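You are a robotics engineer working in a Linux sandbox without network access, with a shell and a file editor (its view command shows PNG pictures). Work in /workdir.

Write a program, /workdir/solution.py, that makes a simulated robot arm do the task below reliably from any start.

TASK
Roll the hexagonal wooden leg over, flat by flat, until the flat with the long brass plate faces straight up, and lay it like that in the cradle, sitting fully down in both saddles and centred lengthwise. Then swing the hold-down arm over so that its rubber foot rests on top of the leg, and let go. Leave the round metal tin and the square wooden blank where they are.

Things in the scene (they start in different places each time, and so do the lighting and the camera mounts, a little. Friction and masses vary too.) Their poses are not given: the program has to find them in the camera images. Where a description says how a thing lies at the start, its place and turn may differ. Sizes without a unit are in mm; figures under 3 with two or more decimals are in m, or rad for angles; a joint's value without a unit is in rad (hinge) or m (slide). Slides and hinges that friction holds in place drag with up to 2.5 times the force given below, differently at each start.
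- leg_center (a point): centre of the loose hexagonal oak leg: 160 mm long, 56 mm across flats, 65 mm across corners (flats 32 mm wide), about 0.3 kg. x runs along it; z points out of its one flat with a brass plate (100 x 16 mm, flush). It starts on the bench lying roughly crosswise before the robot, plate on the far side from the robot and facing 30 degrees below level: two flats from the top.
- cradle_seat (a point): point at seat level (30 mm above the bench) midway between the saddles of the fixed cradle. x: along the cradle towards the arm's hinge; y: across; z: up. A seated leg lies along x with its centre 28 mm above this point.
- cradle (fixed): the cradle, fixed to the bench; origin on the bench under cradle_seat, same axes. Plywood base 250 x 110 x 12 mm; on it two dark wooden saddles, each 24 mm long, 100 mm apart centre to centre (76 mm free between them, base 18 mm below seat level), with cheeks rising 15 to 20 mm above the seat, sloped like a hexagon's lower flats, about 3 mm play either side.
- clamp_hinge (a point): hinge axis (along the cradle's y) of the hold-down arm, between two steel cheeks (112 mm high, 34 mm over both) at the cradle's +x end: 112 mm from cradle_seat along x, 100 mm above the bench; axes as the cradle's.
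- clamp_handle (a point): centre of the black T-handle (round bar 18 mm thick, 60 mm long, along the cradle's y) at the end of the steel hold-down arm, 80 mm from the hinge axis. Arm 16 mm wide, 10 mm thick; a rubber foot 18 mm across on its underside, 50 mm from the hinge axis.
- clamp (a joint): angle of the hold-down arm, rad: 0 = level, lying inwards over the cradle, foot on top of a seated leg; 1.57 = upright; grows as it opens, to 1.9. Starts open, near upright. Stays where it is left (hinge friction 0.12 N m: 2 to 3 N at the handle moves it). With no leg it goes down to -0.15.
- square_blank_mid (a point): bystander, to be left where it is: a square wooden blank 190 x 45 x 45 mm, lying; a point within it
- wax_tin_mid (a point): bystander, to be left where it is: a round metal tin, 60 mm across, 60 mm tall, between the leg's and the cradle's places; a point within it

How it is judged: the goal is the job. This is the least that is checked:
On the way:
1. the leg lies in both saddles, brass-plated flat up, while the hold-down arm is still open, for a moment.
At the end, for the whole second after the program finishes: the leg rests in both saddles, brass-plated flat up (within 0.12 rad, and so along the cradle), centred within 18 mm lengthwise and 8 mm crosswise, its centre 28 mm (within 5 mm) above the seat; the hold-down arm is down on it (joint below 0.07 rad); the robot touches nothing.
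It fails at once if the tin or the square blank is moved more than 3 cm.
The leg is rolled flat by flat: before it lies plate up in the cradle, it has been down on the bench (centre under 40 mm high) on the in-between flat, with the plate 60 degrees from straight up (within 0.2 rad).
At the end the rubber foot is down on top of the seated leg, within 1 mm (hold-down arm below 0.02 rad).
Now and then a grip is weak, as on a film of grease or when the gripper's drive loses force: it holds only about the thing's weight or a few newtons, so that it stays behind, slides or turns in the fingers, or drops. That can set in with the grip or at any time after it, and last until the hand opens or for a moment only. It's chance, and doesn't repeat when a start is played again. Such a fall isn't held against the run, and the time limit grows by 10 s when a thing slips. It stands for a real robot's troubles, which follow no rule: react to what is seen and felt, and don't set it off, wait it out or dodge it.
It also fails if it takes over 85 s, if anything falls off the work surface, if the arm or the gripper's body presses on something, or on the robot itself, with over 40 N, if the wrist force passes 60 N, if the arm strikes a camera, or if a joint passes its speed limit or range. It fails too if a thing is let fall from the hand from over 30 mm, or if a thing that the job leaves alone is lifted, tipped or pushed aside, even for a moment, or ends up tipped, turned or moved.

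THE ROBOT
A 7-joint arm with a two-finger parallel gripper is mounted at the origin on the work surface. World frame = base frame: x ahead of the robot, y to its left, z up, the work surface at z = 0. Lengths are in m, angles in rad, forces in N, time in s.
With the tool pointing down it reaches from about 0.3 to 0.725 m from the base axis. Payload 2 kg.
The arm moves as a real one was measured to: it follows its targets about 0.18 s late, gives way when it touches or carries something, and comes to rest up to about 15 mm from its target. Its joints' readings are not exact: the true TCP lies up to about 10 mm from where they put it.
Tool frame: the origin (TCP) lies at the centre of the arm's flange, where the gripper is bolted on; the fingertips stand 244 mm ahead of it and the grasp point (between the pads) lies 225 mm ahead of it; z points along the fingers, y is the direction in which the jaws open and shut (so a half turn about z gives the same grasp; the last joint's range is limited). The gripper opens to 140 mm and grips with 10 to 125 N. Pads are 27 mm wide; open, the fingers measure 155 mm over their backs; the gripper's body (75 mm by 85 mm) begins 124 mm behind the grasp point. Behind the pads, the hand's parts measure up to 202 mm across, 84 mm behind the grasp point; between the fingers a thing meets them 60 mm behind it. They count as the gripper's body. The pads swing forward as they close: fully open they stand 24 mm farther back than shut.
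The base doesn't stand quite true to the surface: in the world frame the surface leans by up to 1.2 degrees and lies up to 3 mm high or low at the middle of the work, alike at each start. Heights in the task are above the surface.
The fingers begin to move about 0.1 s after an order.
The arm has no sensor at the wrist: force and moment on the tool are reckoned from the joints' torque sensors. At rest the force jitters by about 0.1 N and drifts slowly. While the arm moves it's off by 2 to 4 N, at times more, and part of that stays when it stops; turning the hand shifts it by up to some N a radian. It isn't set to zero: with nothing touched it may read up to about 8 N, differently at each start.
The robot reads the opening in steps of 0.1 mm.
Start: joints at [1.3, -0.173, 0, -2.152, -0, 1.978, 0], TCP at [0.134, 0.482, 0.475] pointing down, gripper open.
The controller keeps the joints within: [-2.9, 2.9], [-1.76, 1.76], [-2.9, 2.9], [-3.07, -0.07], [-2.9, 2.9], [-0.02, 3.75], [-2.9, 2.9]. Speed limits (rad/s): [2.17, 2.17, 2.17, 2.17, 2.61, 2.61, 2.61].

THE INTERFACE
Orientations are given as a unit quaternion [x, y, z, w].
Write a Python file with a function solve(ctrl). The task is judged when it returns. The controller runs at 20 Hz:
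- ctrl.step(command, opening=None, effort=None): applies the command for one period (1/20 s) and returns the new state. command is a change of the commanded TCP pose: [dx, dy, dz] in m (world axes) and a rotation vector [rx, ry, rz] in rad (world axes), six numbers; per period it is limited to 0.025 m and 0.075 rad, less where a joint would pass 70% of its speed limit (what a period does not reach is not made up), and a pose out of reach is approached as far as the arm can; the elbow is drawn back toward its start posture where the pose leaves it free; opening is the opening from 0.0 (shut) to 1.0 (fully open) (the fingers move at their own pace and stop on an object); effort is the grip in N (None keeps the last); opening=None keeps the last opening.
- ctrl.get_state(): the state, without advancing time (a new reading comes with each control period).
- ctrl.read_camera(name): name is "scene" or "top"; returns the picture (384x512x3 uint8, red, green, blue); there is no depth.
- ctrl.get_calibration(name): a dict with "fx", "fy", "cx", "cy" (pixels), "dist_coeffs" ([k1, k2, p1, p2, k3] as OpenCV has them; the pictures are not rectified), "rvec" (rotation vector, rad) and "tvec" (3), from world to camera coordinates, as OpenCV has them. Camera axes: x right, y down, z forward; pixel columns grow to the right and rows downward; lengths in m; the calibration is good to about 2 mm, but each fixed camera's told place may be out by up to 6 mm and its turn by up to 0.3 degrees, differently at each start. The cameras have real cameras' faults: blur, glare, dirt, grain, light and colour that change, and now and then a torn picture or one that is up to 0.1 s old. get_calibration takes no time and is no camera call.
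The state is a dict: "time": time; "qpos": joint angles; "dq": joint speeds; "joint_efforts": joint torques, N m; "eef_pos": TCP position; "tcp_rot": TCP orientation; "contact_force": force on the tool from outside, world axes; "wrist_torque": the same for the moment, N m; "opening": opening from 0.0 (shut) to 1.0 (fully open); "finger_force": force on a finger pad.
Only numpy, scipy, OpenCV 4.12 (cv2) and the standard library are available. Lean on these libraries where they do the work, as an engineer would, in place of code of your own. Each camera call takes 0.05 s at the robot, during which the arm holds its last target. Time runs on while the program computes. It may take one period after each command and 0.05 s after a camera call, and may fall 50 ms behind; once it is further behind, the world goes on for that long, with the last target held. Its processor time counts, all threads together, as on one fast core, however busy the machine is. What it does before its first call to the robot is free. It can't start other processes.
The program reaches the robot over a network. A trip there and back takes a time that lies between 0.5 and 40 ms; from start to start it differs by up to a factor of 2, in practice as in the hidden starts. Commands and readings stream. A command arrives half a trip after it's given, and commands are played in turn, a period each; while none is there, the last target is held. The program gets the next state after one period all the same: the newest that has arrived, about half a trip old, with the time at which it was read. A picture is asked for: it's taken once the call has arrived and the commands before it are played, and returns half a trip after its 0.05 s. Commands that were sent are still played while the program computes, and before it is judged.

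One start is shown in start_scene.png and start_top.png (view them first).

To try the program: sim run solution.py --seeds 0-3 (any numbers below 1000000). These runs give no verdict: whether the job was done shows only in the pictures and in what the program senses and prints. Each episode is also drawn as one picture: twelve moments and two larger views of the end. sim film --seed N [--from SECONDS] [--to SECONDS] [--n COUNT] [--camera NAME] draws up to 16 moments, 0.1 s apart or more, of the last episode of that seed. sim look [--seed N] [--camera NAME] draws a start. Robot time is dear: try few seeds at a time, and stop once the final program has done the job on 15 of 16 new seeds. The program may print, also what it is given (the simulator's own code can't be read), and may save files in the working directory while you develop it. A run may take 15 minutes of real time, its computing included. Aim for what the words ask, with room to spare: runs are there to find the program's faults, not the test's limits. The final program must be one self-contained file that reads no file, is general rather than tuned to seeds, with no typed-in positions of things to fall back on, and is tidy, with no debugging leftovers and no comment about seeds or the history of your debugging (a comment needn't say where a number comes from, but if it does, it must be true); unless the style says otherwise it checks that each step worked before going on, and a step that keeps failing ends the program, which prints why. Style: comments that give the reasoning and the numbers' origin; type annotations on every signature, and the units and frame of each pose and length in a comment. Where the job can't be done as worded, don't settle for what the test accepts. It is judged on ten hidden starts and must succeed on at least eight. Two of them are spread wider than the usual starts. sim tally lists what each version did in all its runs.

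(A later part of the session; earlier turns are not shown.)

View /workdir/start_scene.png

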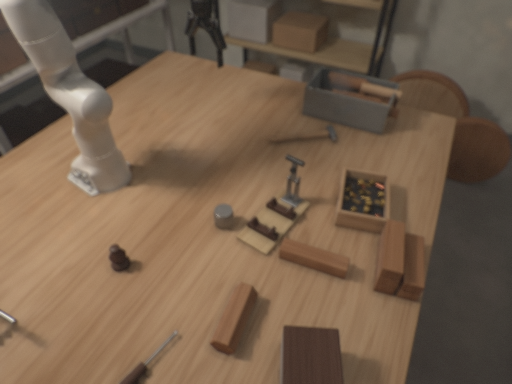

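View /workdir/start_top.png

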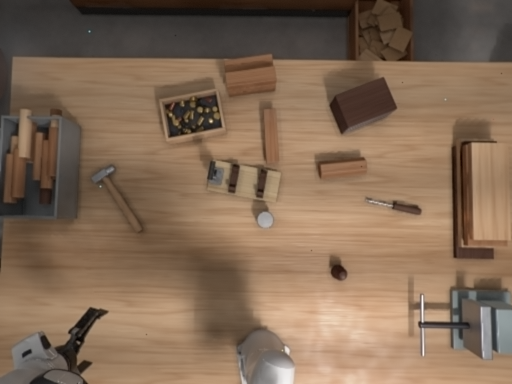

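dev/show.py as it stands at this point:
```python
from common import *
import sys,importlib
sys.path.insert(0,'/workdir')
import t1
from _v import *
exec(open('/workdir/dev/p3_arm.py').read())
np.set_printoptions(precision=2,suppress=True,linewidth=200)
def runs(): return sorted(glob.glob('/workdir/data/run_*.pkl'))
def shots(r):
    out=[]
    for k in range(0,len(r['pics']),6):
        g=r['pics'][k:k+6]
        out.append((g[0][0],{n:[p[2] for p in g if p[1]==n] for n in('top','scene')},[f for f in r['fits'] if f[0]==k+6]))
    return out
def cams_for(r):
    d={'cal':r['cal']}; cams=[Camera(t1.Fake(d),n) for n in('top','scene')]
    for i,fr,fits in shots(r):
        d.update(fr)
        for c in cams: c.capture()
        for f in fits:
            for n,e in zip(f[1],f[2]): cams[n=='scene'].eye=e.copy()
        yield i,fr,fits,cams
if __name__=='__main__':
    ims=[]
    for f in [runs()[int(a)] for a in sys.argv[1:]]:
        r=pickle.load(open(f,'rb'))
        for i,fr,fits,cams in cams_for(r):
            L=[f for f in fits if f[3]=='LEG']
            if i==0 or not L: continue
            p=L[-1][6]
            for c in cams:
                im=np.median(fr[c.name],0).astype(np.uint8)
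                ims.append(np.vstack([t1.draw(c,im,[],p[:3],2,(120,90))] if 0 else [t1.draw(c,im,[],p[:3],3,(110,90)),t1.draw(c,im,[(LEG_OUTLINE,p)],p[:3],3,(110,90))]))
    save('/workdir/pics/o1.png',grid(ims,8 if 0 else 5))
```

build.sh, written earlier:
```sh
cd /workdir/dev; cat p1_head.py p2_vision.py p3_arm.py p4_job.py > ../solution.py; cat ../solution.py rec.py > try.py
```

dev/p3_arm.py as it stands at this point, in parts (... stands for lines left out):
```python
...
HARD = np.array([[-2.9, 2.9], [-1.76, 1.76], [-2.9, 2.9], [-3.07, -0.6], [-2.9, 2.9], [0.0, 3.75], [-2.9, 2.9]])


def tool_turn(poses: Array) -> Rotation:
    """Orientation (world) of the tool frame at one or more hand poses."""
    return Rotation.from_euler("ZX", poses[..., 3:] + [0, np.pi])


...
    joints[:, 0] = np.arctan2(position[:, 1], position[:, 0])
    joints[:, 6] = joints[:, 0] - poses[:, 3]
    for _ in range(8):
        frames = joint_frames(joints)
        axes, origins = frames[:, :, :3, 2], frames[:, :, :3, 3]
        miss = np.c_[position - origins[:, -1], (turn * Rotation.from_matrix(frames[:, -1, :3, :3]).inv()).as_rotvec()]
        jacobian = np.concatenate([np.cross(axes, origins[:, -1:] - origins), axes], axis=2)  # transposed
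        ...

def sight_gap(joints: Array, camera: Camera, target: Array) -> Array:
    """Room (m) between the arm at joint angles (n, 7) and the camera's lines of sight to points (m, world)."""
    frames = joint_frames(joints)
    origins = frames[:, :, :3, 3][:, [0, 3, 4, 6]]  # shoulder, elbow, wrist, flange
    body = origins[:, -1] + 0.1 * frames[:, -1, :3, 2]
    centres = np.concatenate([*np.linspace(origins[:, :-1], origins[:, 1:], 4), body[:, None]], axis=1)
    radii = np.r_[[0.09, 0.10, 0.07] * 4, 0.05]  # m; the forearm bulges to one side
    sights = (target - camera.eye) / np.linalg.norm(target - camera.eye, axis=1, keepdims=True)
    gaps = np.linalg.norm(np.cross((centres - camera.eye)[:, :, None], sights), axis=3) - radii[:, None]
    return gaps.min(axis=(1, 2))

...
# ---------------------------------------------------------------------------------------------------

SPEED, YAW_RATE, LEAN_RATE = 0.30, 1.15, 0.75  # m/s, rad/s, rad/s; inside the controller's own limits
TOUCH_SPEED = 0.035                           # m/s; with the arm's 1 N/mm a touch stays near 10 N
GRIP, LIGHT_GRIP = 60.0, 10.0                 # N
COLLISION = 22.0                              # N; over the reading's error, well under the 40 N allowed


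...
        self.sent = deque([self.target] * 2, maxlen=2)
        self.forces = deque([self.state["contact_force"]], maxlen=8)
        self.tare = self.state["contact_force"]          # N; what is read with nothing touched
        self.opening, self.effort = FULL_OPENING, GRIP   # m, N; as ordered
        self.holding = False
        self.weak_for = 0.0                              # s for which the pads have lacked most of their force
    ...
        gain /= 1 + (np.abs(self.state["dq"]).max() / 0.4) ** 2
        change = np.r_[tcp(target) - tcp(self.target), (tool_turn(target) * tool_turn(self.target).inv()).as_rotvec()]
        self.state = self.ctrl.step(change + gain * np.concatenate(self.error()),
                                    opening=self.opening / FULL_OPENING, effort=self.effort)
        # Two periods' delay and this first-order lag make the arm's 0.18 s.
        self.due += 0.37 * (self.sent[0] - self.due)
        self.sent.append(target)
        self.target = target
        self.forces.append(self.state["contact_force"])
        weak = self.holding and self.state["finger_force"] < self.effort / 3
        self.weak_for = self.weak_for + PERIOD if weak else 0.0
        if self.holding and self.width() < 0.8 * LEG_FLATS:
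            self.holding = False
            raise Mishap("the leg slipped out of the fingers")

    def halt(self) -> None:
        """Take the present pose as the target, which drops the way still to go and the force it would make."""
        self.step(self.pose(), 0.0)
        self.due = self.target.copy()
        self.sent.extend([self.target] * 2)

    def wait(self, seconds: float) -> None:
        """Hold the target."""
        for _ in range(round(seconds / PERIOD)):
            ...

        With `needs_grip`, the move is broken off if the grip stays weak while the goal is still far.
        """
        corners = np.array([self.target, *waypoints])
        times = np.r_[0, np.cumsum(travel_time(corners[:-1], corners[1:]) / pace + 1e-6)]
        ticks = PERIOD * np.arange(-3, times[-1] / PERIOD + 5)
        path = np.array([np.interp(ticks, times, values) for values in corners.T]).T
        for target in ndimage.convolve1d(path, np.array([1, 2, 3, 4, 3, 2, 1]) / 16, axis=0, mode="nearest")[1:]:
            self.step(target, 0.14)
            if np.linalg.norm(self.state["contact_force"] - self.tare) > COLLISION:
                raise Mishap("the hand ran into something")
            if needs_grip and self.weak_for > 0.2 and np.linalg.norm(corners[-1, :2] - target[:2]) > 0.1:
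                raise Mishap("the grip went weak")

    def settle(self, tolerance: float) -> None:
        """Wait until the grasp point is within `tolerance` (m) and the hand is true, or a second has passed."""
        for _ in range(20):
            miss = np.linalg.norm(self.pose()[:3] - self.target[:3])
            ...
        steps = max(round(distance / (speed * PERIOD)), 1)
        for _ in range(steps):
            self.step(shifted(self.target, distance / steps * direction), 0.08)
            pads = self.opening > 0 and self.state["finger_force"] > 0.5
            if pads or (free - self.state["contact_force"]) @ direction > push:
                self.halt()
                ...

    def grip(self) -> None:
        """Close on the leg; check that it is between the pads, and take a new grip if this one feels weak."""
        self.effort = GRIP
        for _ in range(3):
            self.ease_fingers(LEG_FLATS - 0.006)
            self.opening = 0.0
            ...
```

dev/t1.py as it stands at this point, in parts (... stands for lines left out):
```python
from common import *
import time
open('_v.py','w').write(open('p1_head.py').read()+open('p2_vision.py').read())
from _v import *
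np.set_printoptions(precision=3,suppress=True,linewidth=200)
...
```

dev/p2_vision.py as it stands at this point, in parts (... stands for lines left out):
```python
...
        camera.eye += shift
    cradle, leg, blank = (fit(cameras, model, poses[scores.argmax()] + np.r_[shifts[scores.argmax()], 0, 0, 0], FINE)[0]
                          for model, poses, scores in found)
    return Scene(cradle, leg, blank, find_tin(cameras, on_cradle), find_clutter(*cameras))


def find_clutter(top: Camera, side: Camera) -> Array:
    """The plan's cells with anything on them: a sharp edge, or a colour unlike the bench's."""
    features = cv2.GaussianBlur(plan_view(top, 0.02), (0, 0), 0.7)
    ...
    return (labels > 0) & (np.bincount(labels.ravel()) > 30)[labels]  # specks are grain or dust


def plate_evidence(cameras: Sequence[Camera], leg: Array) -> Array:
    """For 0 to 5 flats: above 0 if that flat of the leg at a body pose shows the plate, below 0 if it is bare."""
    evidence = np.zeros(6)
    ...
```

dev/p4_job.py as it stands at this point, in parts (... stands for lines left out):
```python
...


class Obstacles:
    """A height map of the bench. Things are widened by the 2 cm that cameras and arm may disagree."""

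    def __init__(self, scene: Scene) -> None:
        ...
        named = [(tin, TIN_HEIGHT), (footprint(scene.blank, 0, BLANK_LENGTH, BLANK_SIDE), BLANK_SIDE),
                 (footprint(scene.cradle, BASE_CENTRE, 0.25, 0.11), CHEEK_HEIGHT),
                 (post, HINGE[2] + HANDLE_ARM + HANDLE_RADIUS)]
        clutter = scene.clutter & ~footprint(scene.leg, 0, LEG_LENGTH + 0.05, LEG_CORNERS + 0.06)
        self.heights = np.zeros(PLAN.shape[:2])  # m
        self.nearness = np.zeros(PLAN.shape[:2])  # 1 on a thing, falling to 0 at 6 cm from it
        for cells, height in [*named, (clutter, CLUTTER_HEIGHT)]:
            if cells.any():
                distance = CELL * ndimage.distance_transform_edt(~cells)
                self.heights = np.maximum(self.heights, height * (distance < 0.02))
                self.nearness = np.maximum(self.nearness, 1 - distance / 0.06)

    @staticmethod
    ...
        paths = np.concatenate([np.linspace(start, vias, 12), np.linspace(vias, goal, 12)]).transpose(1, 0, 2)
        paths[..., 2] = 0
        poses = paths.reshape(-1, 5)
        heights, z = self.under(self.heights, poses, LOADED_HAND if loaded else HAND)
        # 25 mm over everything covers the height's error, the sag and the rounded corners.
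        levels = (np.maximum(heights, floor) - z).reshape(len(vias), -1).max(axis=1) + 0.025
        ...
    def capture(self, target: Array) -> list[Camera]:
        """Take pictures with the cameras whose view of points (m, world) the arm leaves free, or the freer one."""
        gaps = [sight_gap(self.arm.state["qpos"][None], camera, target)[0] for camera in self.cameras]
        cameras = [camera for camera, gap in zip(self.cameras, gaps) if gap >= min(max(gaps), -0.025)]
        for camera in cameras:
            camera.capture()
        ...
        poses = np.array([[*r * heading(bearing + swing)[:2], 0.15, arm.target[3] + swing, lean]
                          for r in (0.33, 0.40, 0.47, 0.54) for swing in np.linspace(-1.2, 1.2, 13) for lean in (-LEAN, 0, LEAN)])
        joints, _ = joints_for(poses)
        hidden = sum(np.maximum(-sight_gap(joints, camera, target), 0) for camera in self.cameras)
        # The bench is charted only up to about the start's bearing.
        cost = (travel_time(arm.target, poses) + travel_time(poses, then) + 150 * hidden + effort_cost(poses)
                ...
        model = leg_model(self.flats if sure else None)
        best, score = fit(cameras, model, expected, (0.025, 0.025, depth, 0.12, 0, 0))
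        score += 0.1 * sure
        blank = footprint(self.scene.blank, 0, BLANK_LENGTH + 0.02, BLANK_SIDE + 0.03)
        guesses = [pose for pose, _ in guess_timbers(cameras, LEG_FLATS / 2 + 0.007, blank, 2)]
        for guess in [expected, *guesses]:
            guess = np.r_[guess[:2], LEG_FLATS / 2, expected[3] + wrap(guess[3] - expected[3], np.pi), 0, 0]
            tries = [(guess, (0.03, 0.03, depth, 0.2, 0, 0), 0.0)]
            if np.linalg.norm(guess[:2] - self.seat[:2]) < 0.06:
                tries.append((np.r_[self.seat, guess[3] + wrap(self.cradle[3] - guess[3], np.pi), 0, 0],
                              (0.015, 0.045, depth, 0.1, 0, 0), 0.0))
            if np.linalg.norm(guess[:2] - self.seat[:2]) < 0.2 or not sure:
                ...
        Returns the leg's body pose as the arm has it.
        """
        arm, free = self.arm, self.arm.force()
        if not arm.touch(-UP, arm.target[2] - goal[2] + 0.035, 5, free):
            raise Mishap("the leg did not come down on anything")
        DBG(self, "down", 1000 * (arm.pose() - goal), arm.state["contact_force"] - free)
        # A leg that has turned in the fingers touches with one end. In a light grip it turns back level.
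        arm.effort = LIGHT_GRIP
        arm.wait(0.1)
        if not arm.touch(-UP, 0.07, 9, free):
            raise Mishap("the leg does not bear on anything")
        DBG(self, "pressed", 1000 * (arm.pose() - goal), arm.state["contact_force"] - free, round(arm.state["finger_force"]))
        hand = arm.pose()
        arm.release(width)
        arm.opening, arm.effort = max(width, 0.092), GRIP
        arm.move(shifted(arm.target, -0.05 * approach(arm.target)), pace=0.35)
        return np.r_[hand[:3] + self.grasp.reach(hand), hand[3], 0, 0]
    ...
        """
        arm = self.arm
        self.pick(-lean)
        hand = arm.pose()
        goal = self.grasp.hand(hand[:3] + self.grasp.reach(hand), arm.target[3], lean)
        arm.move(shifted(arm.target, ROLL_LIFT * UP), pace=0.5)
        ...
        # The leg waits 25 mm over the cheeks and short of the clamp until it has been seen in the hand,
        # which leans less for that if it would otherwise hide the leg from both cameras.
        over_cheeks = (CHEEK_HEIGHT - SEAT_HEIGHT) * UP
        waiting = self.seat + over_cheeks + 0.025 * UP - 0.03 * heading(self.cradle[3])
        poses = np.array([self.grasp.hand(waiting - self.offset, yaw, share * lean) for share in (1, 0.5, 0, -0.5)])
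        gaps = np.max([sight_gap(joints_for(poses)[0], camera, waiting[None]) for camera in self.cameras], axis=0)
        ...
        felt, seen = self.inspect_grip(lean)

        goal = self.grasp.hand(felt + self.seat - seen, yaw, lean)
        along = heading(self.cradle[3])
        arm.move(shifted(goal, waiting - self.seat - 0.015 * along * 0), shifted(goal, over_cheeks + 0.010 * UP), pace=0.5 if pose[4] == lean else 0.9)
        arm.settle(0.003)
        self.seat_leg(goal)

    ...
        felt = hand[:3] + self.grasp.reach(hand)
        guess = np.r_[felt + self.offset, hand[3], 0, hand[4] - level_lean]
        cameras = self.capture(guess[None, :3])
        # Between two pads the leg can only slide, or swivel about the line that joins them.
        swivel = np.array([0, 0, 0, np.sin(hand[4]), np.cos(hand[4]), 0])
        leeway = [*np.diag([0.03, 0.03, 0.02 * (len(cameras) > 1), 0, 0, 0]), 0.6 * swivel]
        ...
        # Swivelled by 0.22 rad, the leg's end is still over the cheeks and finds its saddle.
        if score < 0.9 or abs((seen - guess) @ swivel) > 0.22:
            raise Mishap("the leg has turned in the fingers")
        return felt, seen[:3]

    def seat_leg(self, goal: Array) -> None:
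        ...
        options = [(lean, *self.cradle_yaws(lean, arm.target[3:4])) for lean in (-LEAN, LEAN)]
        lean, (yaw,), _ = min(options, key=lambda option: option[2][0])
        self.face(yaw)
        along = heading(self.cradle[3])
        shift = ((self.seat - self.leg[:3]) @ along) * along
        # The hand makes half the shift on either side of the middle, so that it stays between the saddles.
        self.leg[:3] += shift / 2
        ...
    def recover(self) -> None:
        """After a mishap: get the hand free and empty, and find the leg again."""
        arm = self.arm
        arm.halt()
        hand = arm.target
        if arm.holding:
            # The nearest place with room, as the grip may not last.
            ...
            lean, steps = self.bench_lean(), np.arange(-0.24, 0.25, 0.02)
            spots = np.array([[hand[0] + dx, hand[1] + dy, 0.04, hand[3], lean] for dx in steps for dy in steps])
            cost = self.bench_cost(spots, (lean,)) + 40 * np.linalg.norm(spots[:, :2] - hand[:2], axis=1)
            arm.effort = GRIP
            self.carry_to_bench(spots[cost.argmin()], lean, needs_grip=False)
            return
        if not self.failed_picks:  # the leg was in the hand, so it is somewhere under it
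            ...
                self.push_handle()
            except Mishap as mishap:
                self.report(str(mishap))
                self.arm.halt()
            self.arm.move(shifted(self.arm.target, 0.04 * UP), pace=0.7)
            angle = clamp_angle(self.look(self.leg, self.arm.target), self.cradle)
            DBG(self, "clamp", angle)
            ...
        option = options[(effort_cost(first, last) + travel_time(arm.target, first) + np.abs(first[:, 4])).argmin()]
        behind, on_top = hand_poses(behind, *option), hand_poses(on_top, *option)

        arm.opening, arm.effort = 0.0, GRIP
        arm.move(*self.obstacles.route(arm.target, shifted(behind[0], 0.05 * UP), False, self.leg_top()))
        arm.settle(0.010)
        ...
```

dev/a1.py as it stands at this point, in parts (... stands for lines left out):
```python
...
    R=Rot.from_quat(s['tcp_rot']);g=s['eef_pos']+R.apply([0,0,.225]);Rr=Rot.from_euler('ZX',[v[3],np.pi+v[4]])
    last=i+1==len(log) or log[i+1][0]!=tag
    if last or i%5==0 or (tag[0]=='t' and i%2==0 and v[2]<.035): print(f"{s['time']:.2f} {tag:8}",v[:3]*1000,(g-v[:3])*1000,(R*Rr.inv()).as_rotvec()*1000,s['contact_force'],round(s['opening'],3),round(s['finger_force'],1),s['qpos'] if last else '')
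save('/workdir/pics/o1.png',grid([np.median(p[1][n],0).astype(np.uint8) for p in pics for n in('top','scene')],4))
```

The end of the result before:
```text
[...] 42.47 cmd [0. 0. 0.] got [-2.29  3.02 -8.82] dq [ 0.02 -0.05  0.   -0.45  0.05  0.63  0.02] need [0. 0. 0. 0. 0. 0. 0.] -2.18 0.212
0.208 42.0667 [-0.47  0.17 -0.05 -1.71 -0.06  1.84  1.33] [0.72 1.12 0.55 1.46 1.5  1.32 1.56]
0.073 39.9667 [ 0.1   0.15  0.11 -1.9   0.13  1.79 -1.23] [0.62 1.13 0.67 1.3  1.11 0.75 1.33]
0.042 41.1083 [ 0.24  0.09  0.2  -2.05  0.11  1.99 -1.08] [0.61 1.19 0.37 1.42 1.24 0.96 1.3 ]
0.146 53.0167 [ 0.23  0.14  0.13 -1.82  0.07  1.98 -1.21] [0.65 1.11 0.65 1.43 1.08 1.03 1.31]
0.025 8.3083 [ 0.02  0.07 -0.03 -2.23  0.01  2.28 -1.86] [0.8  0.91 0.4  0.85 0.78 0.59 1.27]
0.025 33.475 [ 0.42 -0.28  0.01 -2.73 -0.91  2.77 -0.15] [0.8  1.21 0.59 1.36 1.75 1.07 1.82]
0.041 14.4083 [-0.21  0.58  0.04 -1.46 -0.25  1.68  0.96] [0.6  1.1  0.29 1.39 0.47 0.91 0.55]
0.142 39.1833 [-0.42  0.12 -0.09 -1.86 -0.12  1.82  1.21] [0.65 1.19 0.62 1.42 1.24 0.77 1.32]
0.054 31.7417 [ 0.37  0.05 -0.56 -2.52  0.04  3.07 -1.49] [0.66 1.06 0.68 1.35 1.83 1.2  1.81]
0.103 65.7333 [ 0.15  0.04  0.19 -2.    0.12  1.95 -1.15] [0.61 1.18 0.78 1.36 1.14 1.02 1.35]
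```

```bash
cd /workdir/dev; python3 - <<'E'
def sub(s,a,b):
    assert s.count(a)==1,(s.count(a),a); return s.replace(a,b)
s=open('p3_arm.py').read()
a=s.index('    frames = joint_frames(joints)\n    origins = frames[:, :, :3, 3][:, [0'); b=s.index('    sights = ')
s=s[:a]+'''    frames = joint_frames(joints)[:, BALLS[:, 0].astype(int)]
    centres = np.einsum("nbij,bj->nbi", frames[..., :3, :3], BALLS[:, 1:4]) + frames[..., :3, 3]
'''+s[b:]
s=sub(s,"- radii[:, None]","- BALLS[:, 4:]")
s=sub(s,'''

def tool_turn''','''# Balls that roughly fill the arm, checked against pictures: joint frame, centre in it (m), radius (m).
BALLS = np.array([[1, 0, 0, 0, 0.11], [2, 0, 0, -0.2, 0.08], [2, 0, 0, -0.08, 0.08], [3, 0, 0, 0, 0.11],
                  [3, -0.08, 0.08, 0, 0.08], [4, 0, 0, -0.22, 0.065], [4, 0, 0.06, -0.15, 0.055],
                  [4, 0, 0.085, -0.08, 0.05], [4, 0, 0.08, 0, 0.06], [4, 0, 0, 0, 0.06], [6, 0, 0, -0.14, 0.055],
                  [6, 0, 0, -0.07, 0.055], [6, 0, 0, -0.01, 0.055], [6, 0.05, 0.05, -0.01, 0.045], [6, 0, 0, 0.06, 0.045]])


def tool_turn''')
s=sub(s,"TOUCH_SPEED = ","# Joint speeds (rad/s) up to which the arm was seen to keep to its path.\nJOINT_SPEEDS = np.array([1.0, 0.9, 1.0, 0.95, 1.4, 1.3, 1.4])\nTOUCH_SPEED = ")
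s=sub(s,"GRIP, LIGHT_GRIP = 60.0, 10.0                 # N\n","GRIP = 60.0                                   # N\n")
s=sub(s,"self.opening, self.effort = FULL_OPENING, GRIP   # m, N; as ordered","self.opening = FULL_OPENING                      # m; as ordered")
s=sub(s,"effort=self.effort","effort=GRIP")
s=sub(s,"< self.effort / 3","< GRIP / 3")
s=sub(s,"        self.effort = GRIP\n","")
a=s.index('        corners = np.array([self.target, *waypoints])'); b=s.index('            if needs_grip and')
s=s[:a]+'''        corners = np.array([self.target, *waypoints])
        poses = np.concatenate([corners[:1], *(np.linspace(a, b, 2 + int(10 * travel_time(a, b)))[1:]
                                               for a, b in zip(corners, corners[1:]))])
        # Near full stretch it is the elbow's speed that sets the pace, not the hand's.
        joint_times = (np.abs(np.diff(joints_for(poses)[0], axis=0)) / JOINT_SPEEDS).max(axis=1)
        times = np.r_[0, np.cumsum(np.maximum(travel_time(poses[:-1], poses[1:]) / pace, joint_times) + 1e-6)]
        ticks = PERIOD * np.arange(-3, times[-1] / PERIOD + 5)
        path = np.array([np.interp(ticks, times, values) for values in poses.T]).T
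        for target in ndimage.convolve1d(path, np.array([1, 2, 3, 4, 3, 2, 1]) / 16, axis=0, mode="nearest")[1:]:
            self.step(target, 0.14)
            if np.linalg.norm(self.pose()[:3] - self.due[:3]) > 0.035:  # off the path, whose clearance is spent
                self.settle(0.015)
'''+s[b:]
s=sub(s,'''            raise Mishap("the leg slipped out of the fingers")
''','''            raise Mishap("the leg slipped out of the fingers")
        if gain and np.linalg.norm(self.state["contact_force"] - self.tare) > COLLISION:
            raise Mishap("the hand ran into something")
''')
s=sub(s,'''    def wait(self''','''    def give_way(self) -> None:
        """Stop, and back away from whatever the hand presses on."""
        self.halt()
        for _ in range(20):
            push = self.state["contact_force"] - self.tare
            if np.linalg.norm(push) < COLLISION / 2:
                break
            self.step(shifted(self.target, 0.002 * push / np.linalg.norm(push)), 0.0)

    def wait(self''')
s=sub(s,"pads = self.opening > 0 and self.state","pads = not self.holding and self.opening > 0 and self.state")
s=sub(s,"COLLISION = 22.0 ","COLLISION = 25.0 ")
open('p3_arm.py','w').write(s)

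s=open('p2_vision.py').read()
a=s.index('def find_clutter'); b=s.index('def plate_evidence')
s=s[:a]+'''def find_clutter(top: Camera, side: Camera, leg: Array) -> Array:
    """The plan's cells with anything on them but the leg, which lies at the body pose `leg`."""
    features = cv2.GaussianBlur(plan_view(top, 0.02), (0, 0), 0.7)
    coloured = (features[..., 0] < 0.45) | (np.abs(features[..., 1]) > 0.3) | (features[..., 2] < -0.3)
    # Sharp edges, and dark things that dirt or glare hides from above. Round the leg, these are its shadow.
    contrast = cv2.morphologyEx(features[..., 0], cv2.MORPH_GRADIENT, np.ones((3, 3)))
    suspect = (contrast > 0.14) | (plan_view(side, 0.02)[..., 0] < 0.4)
    marked = (coloured & ~footprint(leg, 0, LEG_LENGTH + 0.04, LEG_CORNERS + 0.04)
              | suspect & ~footprint(leg, 0, LEG_LENGTH + 0.12, LEG_CORNERS + 0.12))
    labels, _ = ndimage.label(ndimage.binary_closing(marked, iterations=2))
    return (labels > 0) & (np.bincount(labels.ravel()) > 25)[labels]  # specks are grain or dust


'''+s[b:]
s=sub(s,"find_clutter(*cameras)","find_clutter(*cameras, leg)")
open('p2_vision.py','w').write(s)

s=open('p4_job.py').read()
s=sub(s,'''    """A height map of the bench. Things are widened by the 2 cm that cameras and arm may disagree."""''','''    """Height maps of the bench, on the plan's cells."""''')
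s=sub(s,"        clutter = scene.clutter & ~footprint(scene.leg, 0, LEG_LENGTH + 0.05, LEG_CORNERS + 0.06)\n","")
s=sub(s,'''        self.heights = np.zeros(PLAN.shape[:2])  # m
        self.nearness = np.zeros(PLAN.shape[:2])  # 1 on a thing, falling to 0 at 6 cm from it
        for cells, height in [*named, (clutter, CLUTTER_HEIGHT)]:''','''        self.heights = np.zeros(PLAN.shape[:2])       # m; things widened by the 20 mm that cameras and arm may disagree
        self.fast_heights = np.zeros(PLAN.shape[:2])  # m; and by 15 mm more, for what a moving hand strays
        self.nearness = np.zeros(PLAN.shape[:2])      # 1 on a thing, falling to 0 at 60 mm from it
        for cells, height in [*named, (scene.clutter, CLUTTER_HEIGHT)]:''')
s=sub(s,"                self.nearness = np.max","                self.fast_heights = np.maximum(self.fast_heights, height * (distance < 0.035))\n                self.nearness = np.max")
s=sub(s,"heights, z = self.under(self.heights, poses, LOADED","heights, z = self.under(self.fast_heights, poses, LOADED")
s=sub(s,"min(max(gaps), -0.025)","min(max(gaps), -0.005)")
s=sub(s,"60 * hidden" if 0 else "np.maximum(-sight_gap(joints, camera, target), 0)","np.maximum(0.02 - sight_gap(joints, camera, target), 0)")
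s=sub(s,'''        blank = footprint(self.scene.blank, 0, BLANK_LENGTH + 0.02, BLANK_SIDE + 0.03)
        guesses = [pose for pose, _ in guess_timbers(cameras, LEG_FLATS / 2 + 0.007, blank, 2)]
        for guess in [expected, *guesses]:
            guess = np.r_[guess[:2], LEG_FLATS / 2, expected[3] + wrap(guess[3] - expected[3], np.pi), 0, 0]
            tries = [(guess, (0.03, 0.03, depth, 0.2, 0, 0), 0.0)]
            if np.linalg.norm(guess[:2] - self.seat[:2]) < 0.06:
''','''        guesses = [expected] if expected[2] > LEG_FLATS / 2 + 0.01 else []  # it may have stayed up on a cheek
        if not sure or score < 1.9 or np.linalg.norm(best[:2] - expected[:2]) > 0.02:
            blank = footprint(self.scene.blank, 0, BLANK_LENGTH + 0.02, BLANK_SIDE + 0.03)
            guesses += [pose for pose, _ in guess_timbers(cameras, LEG_FLATS / 2 + 0.007, blank, 2)]
        for guess in guesses:
            guess = np.r_[guess[:2], LEG_FLATS / 2, expected[3] + wrap(guess[3] - expected[3], np.pi), 0, 0]
            tries = [(guess, (0.03, 0.03, depth, 0.2, 0, 0), 0.0)]
            if np.linalg.norm(guess[:2] - self.seat[:2]) < 0.06:
''')
a=s.index('        # A leg that has turned in the fingers touches'); b=s.index('        hand = arm.pose()\n        arm.release(width)')
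s=s[:a]+'''        if arm.pose()[2] > goal[2] + 0.005:
            # Early: the leg may have swivelled and touch with one end. With the pads eased it turns back level.
            arm.opening = arm.width() + 0.002
            arm.wait(0.15)
            if not arm.touch(-UP, 0.07, 9, free):
                raise Mishap("the leg does not bear on anything")
            DBG(self, "pressed", 1000 * (arm.pose() - goal), arm.state["contact_force"] - free, round(arm.state["finger_force"]))
'''+s[b:]
s=sub(s,"arm.touch(-UP, arm.target[2] - goal[2] + 0.035, 5, free)","arm.touch(-UP, arm.target[2] - goal[2] + 0.035, 6, free)")
s=sub(s,"arm.opening, arm.effort = max(width, 0.092), GRIP","arm.opening = max(width, 0.092)")
s=sub(s,"arm.opening, arm.effort = 0.0, GRIP","arm.opening = 0.0")
s=sub(s,"            arm.effort = GRIP\n","            arm.opening = 0.0\n")
s=sub(s,"        arm.halt()\n        hand = arm.target","        arm.give_way()\n        hand = arm.target")
s=sub(s,"                self.arm.halt()\n","                self.arm.give_way()\n")
s=sub(s,"0.025 * UP - 0.03 * heading","0.025 * UP - 0.04 * heading")
s=sub(s,'''        along = heading(self.cradle[3])
        arm.move(shifted(goal, waiting - self.seat - 0.015 * along * 0), shifted(goal, over_cheeks + 0.010 * UP), pace=0.5 if pose[4] == lean else 0.9)
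''','''        arm.move(shifted(goal, waiting - self.seat))
        arm.move(shifted(goal, over_cheeks + 0.010 * UP), pace=0.4)
''')
a=s.index('        # Between two pads the leg can only'); b=s.index('        return felt, seen[:3]')
s=s[:a]+'''        slide = np.diag([0.03, 0.03, 0.02 * (len(cameras) > 1), 0, 0, 0])
        seen, score = fit(cameras, leg_model(0), guess, slide)
        # Between two pads the leg can only turn about the line that joins them. Seen edge-on, such a
        # swivel fits almost anything, so it is believed only if it fits much better.
        swivel = np.array([0, 0, 0, np.sin(hand[4]), np.cos(hand[4]), 0])
        turned, turned_score = fit(cameras, leg_model(0), guess, [*slide, 0.6 * swivel])
        DBG(self, "held", 1000 * (seen - guess), round(score, 2), 1000 * (turned - guess), round(turned_score, 2), len(cameras), hand[4])
        if turned_score > score + 0.3:
            seen, score = turned, turned_score
        # Swivelled by 0.22 rad, the leg's end is still over the cheeks and finds its saddle.
        if score < 1.0 or abs((seen - guess) @ swivel) > 0.22:
            raise Mishap("the leg has turned in the fingers")
'''+s[b:]
open('p4_job.py','w').write(s)
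r=open('rec.py').read().replace("        nm = int","""        e = [np.linalg.norm(l[0]['eef_pos'] + Rotation.from_quat(l[0]['tcp_rot']).apply([0, 0, .225]) - l[2][:3]) for l in r.log]; print('MAXERR', round(max(e), 3), round(r.log[np.argmax(e)][0]['time'], 1))
        nm = int""")
open('rec.py','w').write(r)
E
python3 - <<'E'
from show import *
ims=[]
for f in runs()[:3]:
    r=pickle.load(open(f,'rb'));cams={n:Camera(t1.Fake({'cal':r['cal']}),n) for n in('top','scene')}
    for k in (-1,-4,-7,-10,-13,-16):
        i,n,im=r['pics'][k];c=cams[n];q=r['log'][i-1][0]['qpos'];im=cv2.undistort(im,c.matrix,c.distortion)
        fr=joint_frames(q[None])[0]
        for b in BALLS:
            p=(fr[int(b[0])]@np.r_[b[1:4],1])[:3];u=c.project(p);cv2.circle(im,(int(u[0]),int(u[1])),int(b[4]*c.matrix[0,0]/((p-c.eye)@c.turn[2])),(0,255,255))
        ims.append(im[:,60:460])
save('/workdir/pics/o1.png',grid(ims[:15],5))
E
sh build.sh; mv ../data/run_* ../data/old/; cd ..; sim run dev/try.py --seeds 2,6,7,8
```

View /workdir/pics/o1.png

```text
seed 2: ran (42.9 s, 1.95 s of it while the program computed)
  peaks (forces smoothed over 0.04 s; joint_speed as a share of its limit): {'wrist_N': 17.14, 'joint_speed': 0.54}
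  printed:
      0.0       plan [(12.8, np.float64(0.97), True), (23.7, np.float64(0.97), False), (45.7, np.float64(-2.17), False)] [ 0.49  0.2   0.03  4.11 -0.   -0.  ] None
      0.0 s  rolling the leg by one flat
      4.7       touch True [ 4.68  2.48  1.55  9.34 10.76] 0.0
      5.9       grip 53.3 62 [ 0.39 -2.07 -0.24]
      9.7       down [  1.16  -3.48   5.24  -3.98 -14.2 ] [0.48 0.67 2.59]
     10.5       pressed [  4.63  -4.1    3.27  -3.8  -33.82] [-3.74 -0.64 11.93] 16
     13.1       look [ -6.45  -9.65   1.76 -20.73   0.     0.  ] 2.54 2
     13.1          flats 1 [-0.33  0.46 -0.14 -0.16 -0.24 -0.19] [460.96 126.02  22.57] [0.94 0.   0.  ]
     13.1       plan [(12.4, np.float64(0.94), True), (22.6, np.float64(0.94), False), (45.5, np.float64(-2.2), False)] [ 0.49  0.18  0.03  4.09 -0.   -0.  ] None
     13.1 s  rolling the last flat and taking the leg to the cradle
     16.8       touch True [ 3.25  2.98 -2.72  8.48 10.61] 0.0
     18.0       grip 53.4 62 [ 0.17 -1.74 -4.01]
     24.5       held [ 9.53 15.83  0.    0.    0.    0.  ] 2.09 [ 10.02  16.53   0.   -22.65  74.79   0.  ] 2.12 1 -0.29413878285404527
     27.8       down [ 1.83 -0.8   6.92  1.15  7.69] [2.31 1.6  5.79]
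     28.7       pressed [ 1.01  0.87  2.83 -6.33  8.01] [ 3.67  0.74 11.4 ] 13
     32.4       look [-2.99  4.2  -1.05 24.14  0.    0.  ] 2.51 2
     32.4          flats 0 [ 0.71 -0.16 -0.16 -0.24 -0.17 -0.26] [ 2.96  4.03 57.26] [-1.87  0.    0.  ]
     32.4 s  closing the clamp
     39.2       stall (np.float64(-1.8912350517281586), np.float64(0.0)) [ 3.45 -3.09 -2.83  5.3   8.52] [-4.8   0.57 17.29]
     40.7       look [-0.63 -0.65  0.03  1.59  0.    0.  ] 2.31 2
     40.7          flats 0 [ 0.43 -0.06 -0.16 -0.24 -0.17 -0.28] [ 2.14  4.55 57.11] [-1.87  0.    0.  ]
     40.7       clamp -2.7755575615628914e-17
     40.7 s  done
    WEAK [(9.83, 19, 55.3), (9.88, 17, 55.4), (9.93, 17, 55.4)] [(28.67, 13, 55.5)] 30
    MAXERR 0.03 1.9
    FILE 1799219637644
seed 6: ran (49.77 s, 2.12 s of it while the program computed)
  peaks (forces smoothed over 0.04 s; joint_speed as a share of its limit): {'wrist_N': 11.8, 'joint_speed': 0.49}
  printed:
      0.0       plan [(17.2, np.float64(-0.92), False), (30.8, np.float64(2.22), False), (71.5, np.float64(-0.92), True)] [ 0.48 -0.12  0.03  2.22  0.    0.  ] [0.33 0.22 0.04 0.59 0.  ]
      0.0 s  moving the leg to where it can be rolled
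      5.3       touch True [  3.57  -0.59   3.75 -17.44  -7.3 ] 0.0
      6.5       grip 61.8 61 [-1.76 -5.69  0.53]
     10.6       down [ 3.74  1.76 -1.52 18.5   4.85] [-2.42  0.26 10.55]
     12.9       look [-4.67 -2.61 -1.49  7.29  0.    0.  ] 2.05 2
     12.9          flats -2 [-0.44 -0.51 -0.28 -0.08  0.   -0.1 ] [ 43.18 215.23  26.93] [0.61 0.   0.  ]
     12.9       plan [(2.9, np.float64(0.61), True), (16.5, np.float64(0.61), False), (154.6, np.float64(-2.53), False)] [ 0.33  0.22  0.03  3.75 -0.   -0.  ] None
     12.9 s  rolling the leg by one flat
     16.4       touch True [ 2.61  0.69 -1.24 -0.97 -4.49] 0.0
     17.6       grip 53.6 61 [ 1.98 -1.14 -0.61]
     21.2       down [-2.04  1.45 -2.76  2.26 12.07] [-0.59 -1.14  8.77]
     23.9       look [  2.79   4.97  -1.11 -20.75   0.     0.  ] 2.15 2
     23.9          flats -1 [-0.41 -0.42 -0.27 -0.16 -0.08 -0.02] [ 52.45 213.39  26.89] [0.59 0.   0.  ]
     23.9       plan [(2.9, np.float64(0.59), True), (15.1, np.float64(0.59), False), (163.9, np.float64(-2.55), False)] [ 0.34  0.23  0.03  3.74 -0.   -0.  ] None
     23.9 s  rolling the last flat and taking the leg to the cradle
     27.1       touch True [ 2.03  1.83 -0.04 -1.73 -4.26] 0.0
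     28.4       grip 53.6 61 [ 1.3  -0.83 -0.19]
     32.6       held [ 0.42 10.85 -3.54  0.    0.    0.  ] 2.02 [ 0.47 10.72 -3.74 -2.52 -4.3   0.  ] 2.02 2 0.5295815937247436
     35.9       down [ 0.26 -0.18 -4.78 -3.51 -0.38] [ 0.13 -1.73  7.95]
     39.4       look [-2.08  0.73 -1.98 18.11  0.    0.  ] 2.42 2
     39.4          flats 0 [ 0.65 -0.3  -0.16 -0.24 -0.16 -0.16] [ 0.29  2.14 55.82] [1.41 0.   0.  ]
     39.4 s  closing the clamp
     46.1       stall (np.float64(1.3969980369537733), np.float64(0.0)) [ 1.5  -2.93  0.33 -0.37 -5.7 ] [-4.52 -3.19 11.24]
     47.7       look [-0.97 -0.46  2.29  3.31  0.    0.  ] 2.28 2
     47.7          flats 0 [ 0.51 -0.24 -0.16 -0.24 -0.16 -0.1 ] [-0.25  2.68 58.55] [1.41 0.   0.  ]
     47.7       clamp -2.7755575615628914e-17
     47.7 s  done
    WEAK [] [] 0
    MAXERR 0.021 2.6
    FILE 1799219657704
seed 7: ran (50.01 s, 1.94 s of it while the program computed)
  peaks (forces smoothed over 0.04 s; joint_speed as a share of its limit): {'wrist_N': 16.2, 'joint_speed': 0.63}
  printed:
      0.0       plan [(21.6, np.float64(-1.88), False), (21.6, np.float64(1.26), False), (116.9, np.float64(1.26), True)] [ 0.43 -0.17  0.03  4.4  -0.   -0.  ] [ 0.52 -0.18  0.04 -1.07 -0.  ]
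      0.0 s  moving the leg to where it can be rolled
      5.8       touch True [  3.31  -0.57   2.14 -14.06  -2.52] 0.0
      7.0       grip 61.7 61 [-3.43 -2.54  0.61]
      9.3       down [ 1.15 -0.53  4.84  5.92 -0.72] [-0.42  0.17  2.46]
     11.7       look [-2.45  1.75  1.96  3.32  0.    0.  ] 1.98 2
     11.7          flats -2 [-0.5  -0.31 -0.16 -0.08  0.   -0.21] [-326.2   209.26   32.59] [-1.07  0.    0.  ]
     11.7       plan [(7.7, np.float64(-1.07), True), (18.7, np.float64(-1.07), False), (28.6, np.float64(2.08), False)] [ 0.52 -0.17  0.03  2.08 -0.   -0.  ] None
     11.7 s  rolling the leg by one flat
     15.1       touch True [  7.9   -1.95   2.89  -1.48 -12.85] 0.0
     16.4       grip 53.3 62 [-0.51 -2.    0.  ]
     20.2       down [-4.71  3.5  -1.66 -2.84  4.13] [ 0.75 -0.1   3.98]
     22.8       look [  0.72  -0.74   1.7  -16.93   0.     0.  ] 1.95 2
     22.8          flats -1 [-0.39 -0.27 -0.24 -0.16 -0.08  0.21] [-327.62  210.69   32.06] [-1.09  0.    0.  ]
     22.8       plan [(7.9, np.float64(-1.09), True), (18.8, np.float64(-1.09), False), (27.6, np.float64(2.06), False)] [ 0.52 -0.18  0.03  2.06 -0.   -0.  ] None
     22.8 s  rolling the last flat and taking the leg to the cradle
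     26.4       touch True [  7.84  -3.     0.51 -11.07 -13.74] 0.0
     27.6       grip 53.3 61 [-1.72 -2.27 -0.46]
     32.4       held [-4.01 -5.31  0.    0.    0.    0.  ] 2.12 [ -3.61  -8.85   0.   -18.33 -68.04   0.  ] 2.18 1 0.2631686351140587
     36.3       down [ 1.07  1.53 -0.92  1.48 14.77] [-1.09  0.09  6.9 ]
     39.0       look [  1.83  -4.25  -1.84 -38.53   0.     0.  ] 2.45 2
     39.0          flats 0 [ 0.97 -0.18 -0.16 -0.24 -0.16 -0.14] [-4.86 -0.89 56.68] [-1.38  0.    0.  ]
     39.0 s  closing the clamp
     46.0       stall (np.float64(-1.3420613657280933), np.float64(0.0)) [ 4.87  0.14 -2.1   0.57 12.03] [-2.2  -2.04 16.58]
     48.0       look [ 0.47 -0.6   0.84 -3.85  0.    0.  ] 2.2 2
     48.0          flats 0 [ 0.64 -0.19 -0.16 -0.24 -0.16 -0.16] [-5.55 -1.26 57.38] [-1.38  0.    0.  ]
     48.0       clamp -2.7755575615628914e-17
     48.0 s  done
    WEAK [] [] 0
    MAXERR 0.023 38.8
    FILE 1799219662764
seed 8: ran (49.66 s, 2.2 s of it while the program computed)
  peaks (forces smoothed over 0.04 s; joint_speed as a share of its limit): {'wrist_N': 15.48, 'joint_speed': 0.52}
  printed:
      0.0       plan [(19.6, np.float64(-1.06), False), (27.9, np.float64(-1.06), True), (111.9, np.float64(2.08), False)] [0.51 0.22 0.03 2.08 0.   0.  ] [ 0.52  0.25  0.04 -0.04 -0.  ]
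      0.0 s  moving the leg to where it can be rolled
      5.2       touch True [  4.75   3.23   4.11 -22.83  -3.5 ] 0.0
      6.4       grip 61.7 61 [ 2.96  7.18 -0.1 ]
      9.4       down [ 2.3   1.03 -2.64  4.78  2.85] [-0.97  0.03  8.46]
     12.1       look [-2.48 -2.67 -4.26 -3.68  0.    0.  ] 2.14 2
     12.1          flats -2 [-0.47 -0.46 -0.17 -0.08  0.   -0.09] [466.48  73.53  20.22] [-0.04  0.    0.  ]
     12.1       plan [(6.8, np.float64(-0.04), True), (17.4, np.float64(-0.04), False), (145.8, np.float64(3.1), False)] [ 0.52  0.25  0.02  3.1  -0.   -0.  ] None
     12.1 s  rolling the leg by one flat
     15.1       touch True [ 0.08  4.11  2.49 -1.82 -2.2 ] 0.0
     16.3       grip 53.5 61 [-1.51  4.86 -0.69]
     20.3       down [-0.7   0.81 -1.81 -5.19  5.11] [ 0.32 -1.26  3.96]
     22.9       look [  6.31   1.78  -5.12 -27.63   0.     0.  ] 2.01 2
     22.9          flats -1 [-0.32 -0.39 -0.26 -0.16 -0.08  0.03] [470.33  66.39  19.97] [-0.08  0.    0.  ]
     22.9       plan [(6.2, np.float64(-0.08), True), (17.4, np.float64(-0.08), False), (141.6, np.float64(3.06), False)] [ 0.52  0.25  0.02  3.06 -0.   -0.  ] None
     22.9 s  rolling the last flat and taking the leg to the cradle
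     26.5       touch True [  6.16   3.07   1.02  -8.46 -13.23] 0.0
     27.7       grip 53.4 61 [-0.08  6.78 -1.44]
     33.6       held [ 1.94 -2.42  6.55  0.    0.    0.  ] 2.1 [  1.92  -1.86   5.96 -18.7  -33.33   0.  ] 2.14 2 0.5112460183794045
     36.3       down [ 1.73  3.18  3.28  3.05 15.33] [-0.81  0.87  7.56]
     39.8       look [ -0.79   2.96   0.84 -27.     0.     0.  ] 2.8 2
     39.8          flats 0 [ 1.07 -0.11 -0.16 -0.24 -0.16 -0.31] [ 2.68  1.   58.73] [-1.69  0.    0.  ]
     39.8 s  closing the clamp
     46.1       stall (np.float64(-1.6646227154226736), np.float64(0.0)) [ 3.88 -1.95 -1.64  0.6   8.56] [-3.64  0.35 16.49]
     47.7       look [-0.27  0.4  -0.34  7.64  0.    0.  ] 2.39 2
     47.7          flats 0 [ 0.54 -0.09 -0.16 -0.24 -0.16 -0.32] [ 3.04  1.32 58.42] [-1.68  0.    0.  ]
     47.7       clamp 0.024999999999999967
     47.7 s  done
    WEAK [] [] 0
    MAXERR 0.028 39.2
    FILE 1799219656487
seed 2 drawn, picture: /workdir/pics/film_39_2.png
seed 6 drawn, picture: /workdir/pics/film_39_6.png
seed 7 drawn, picture: /workdir/pics/film_39_7.png
seed 8 drawn, picture: /workdir/pics/film_39_8.png
4 run
```

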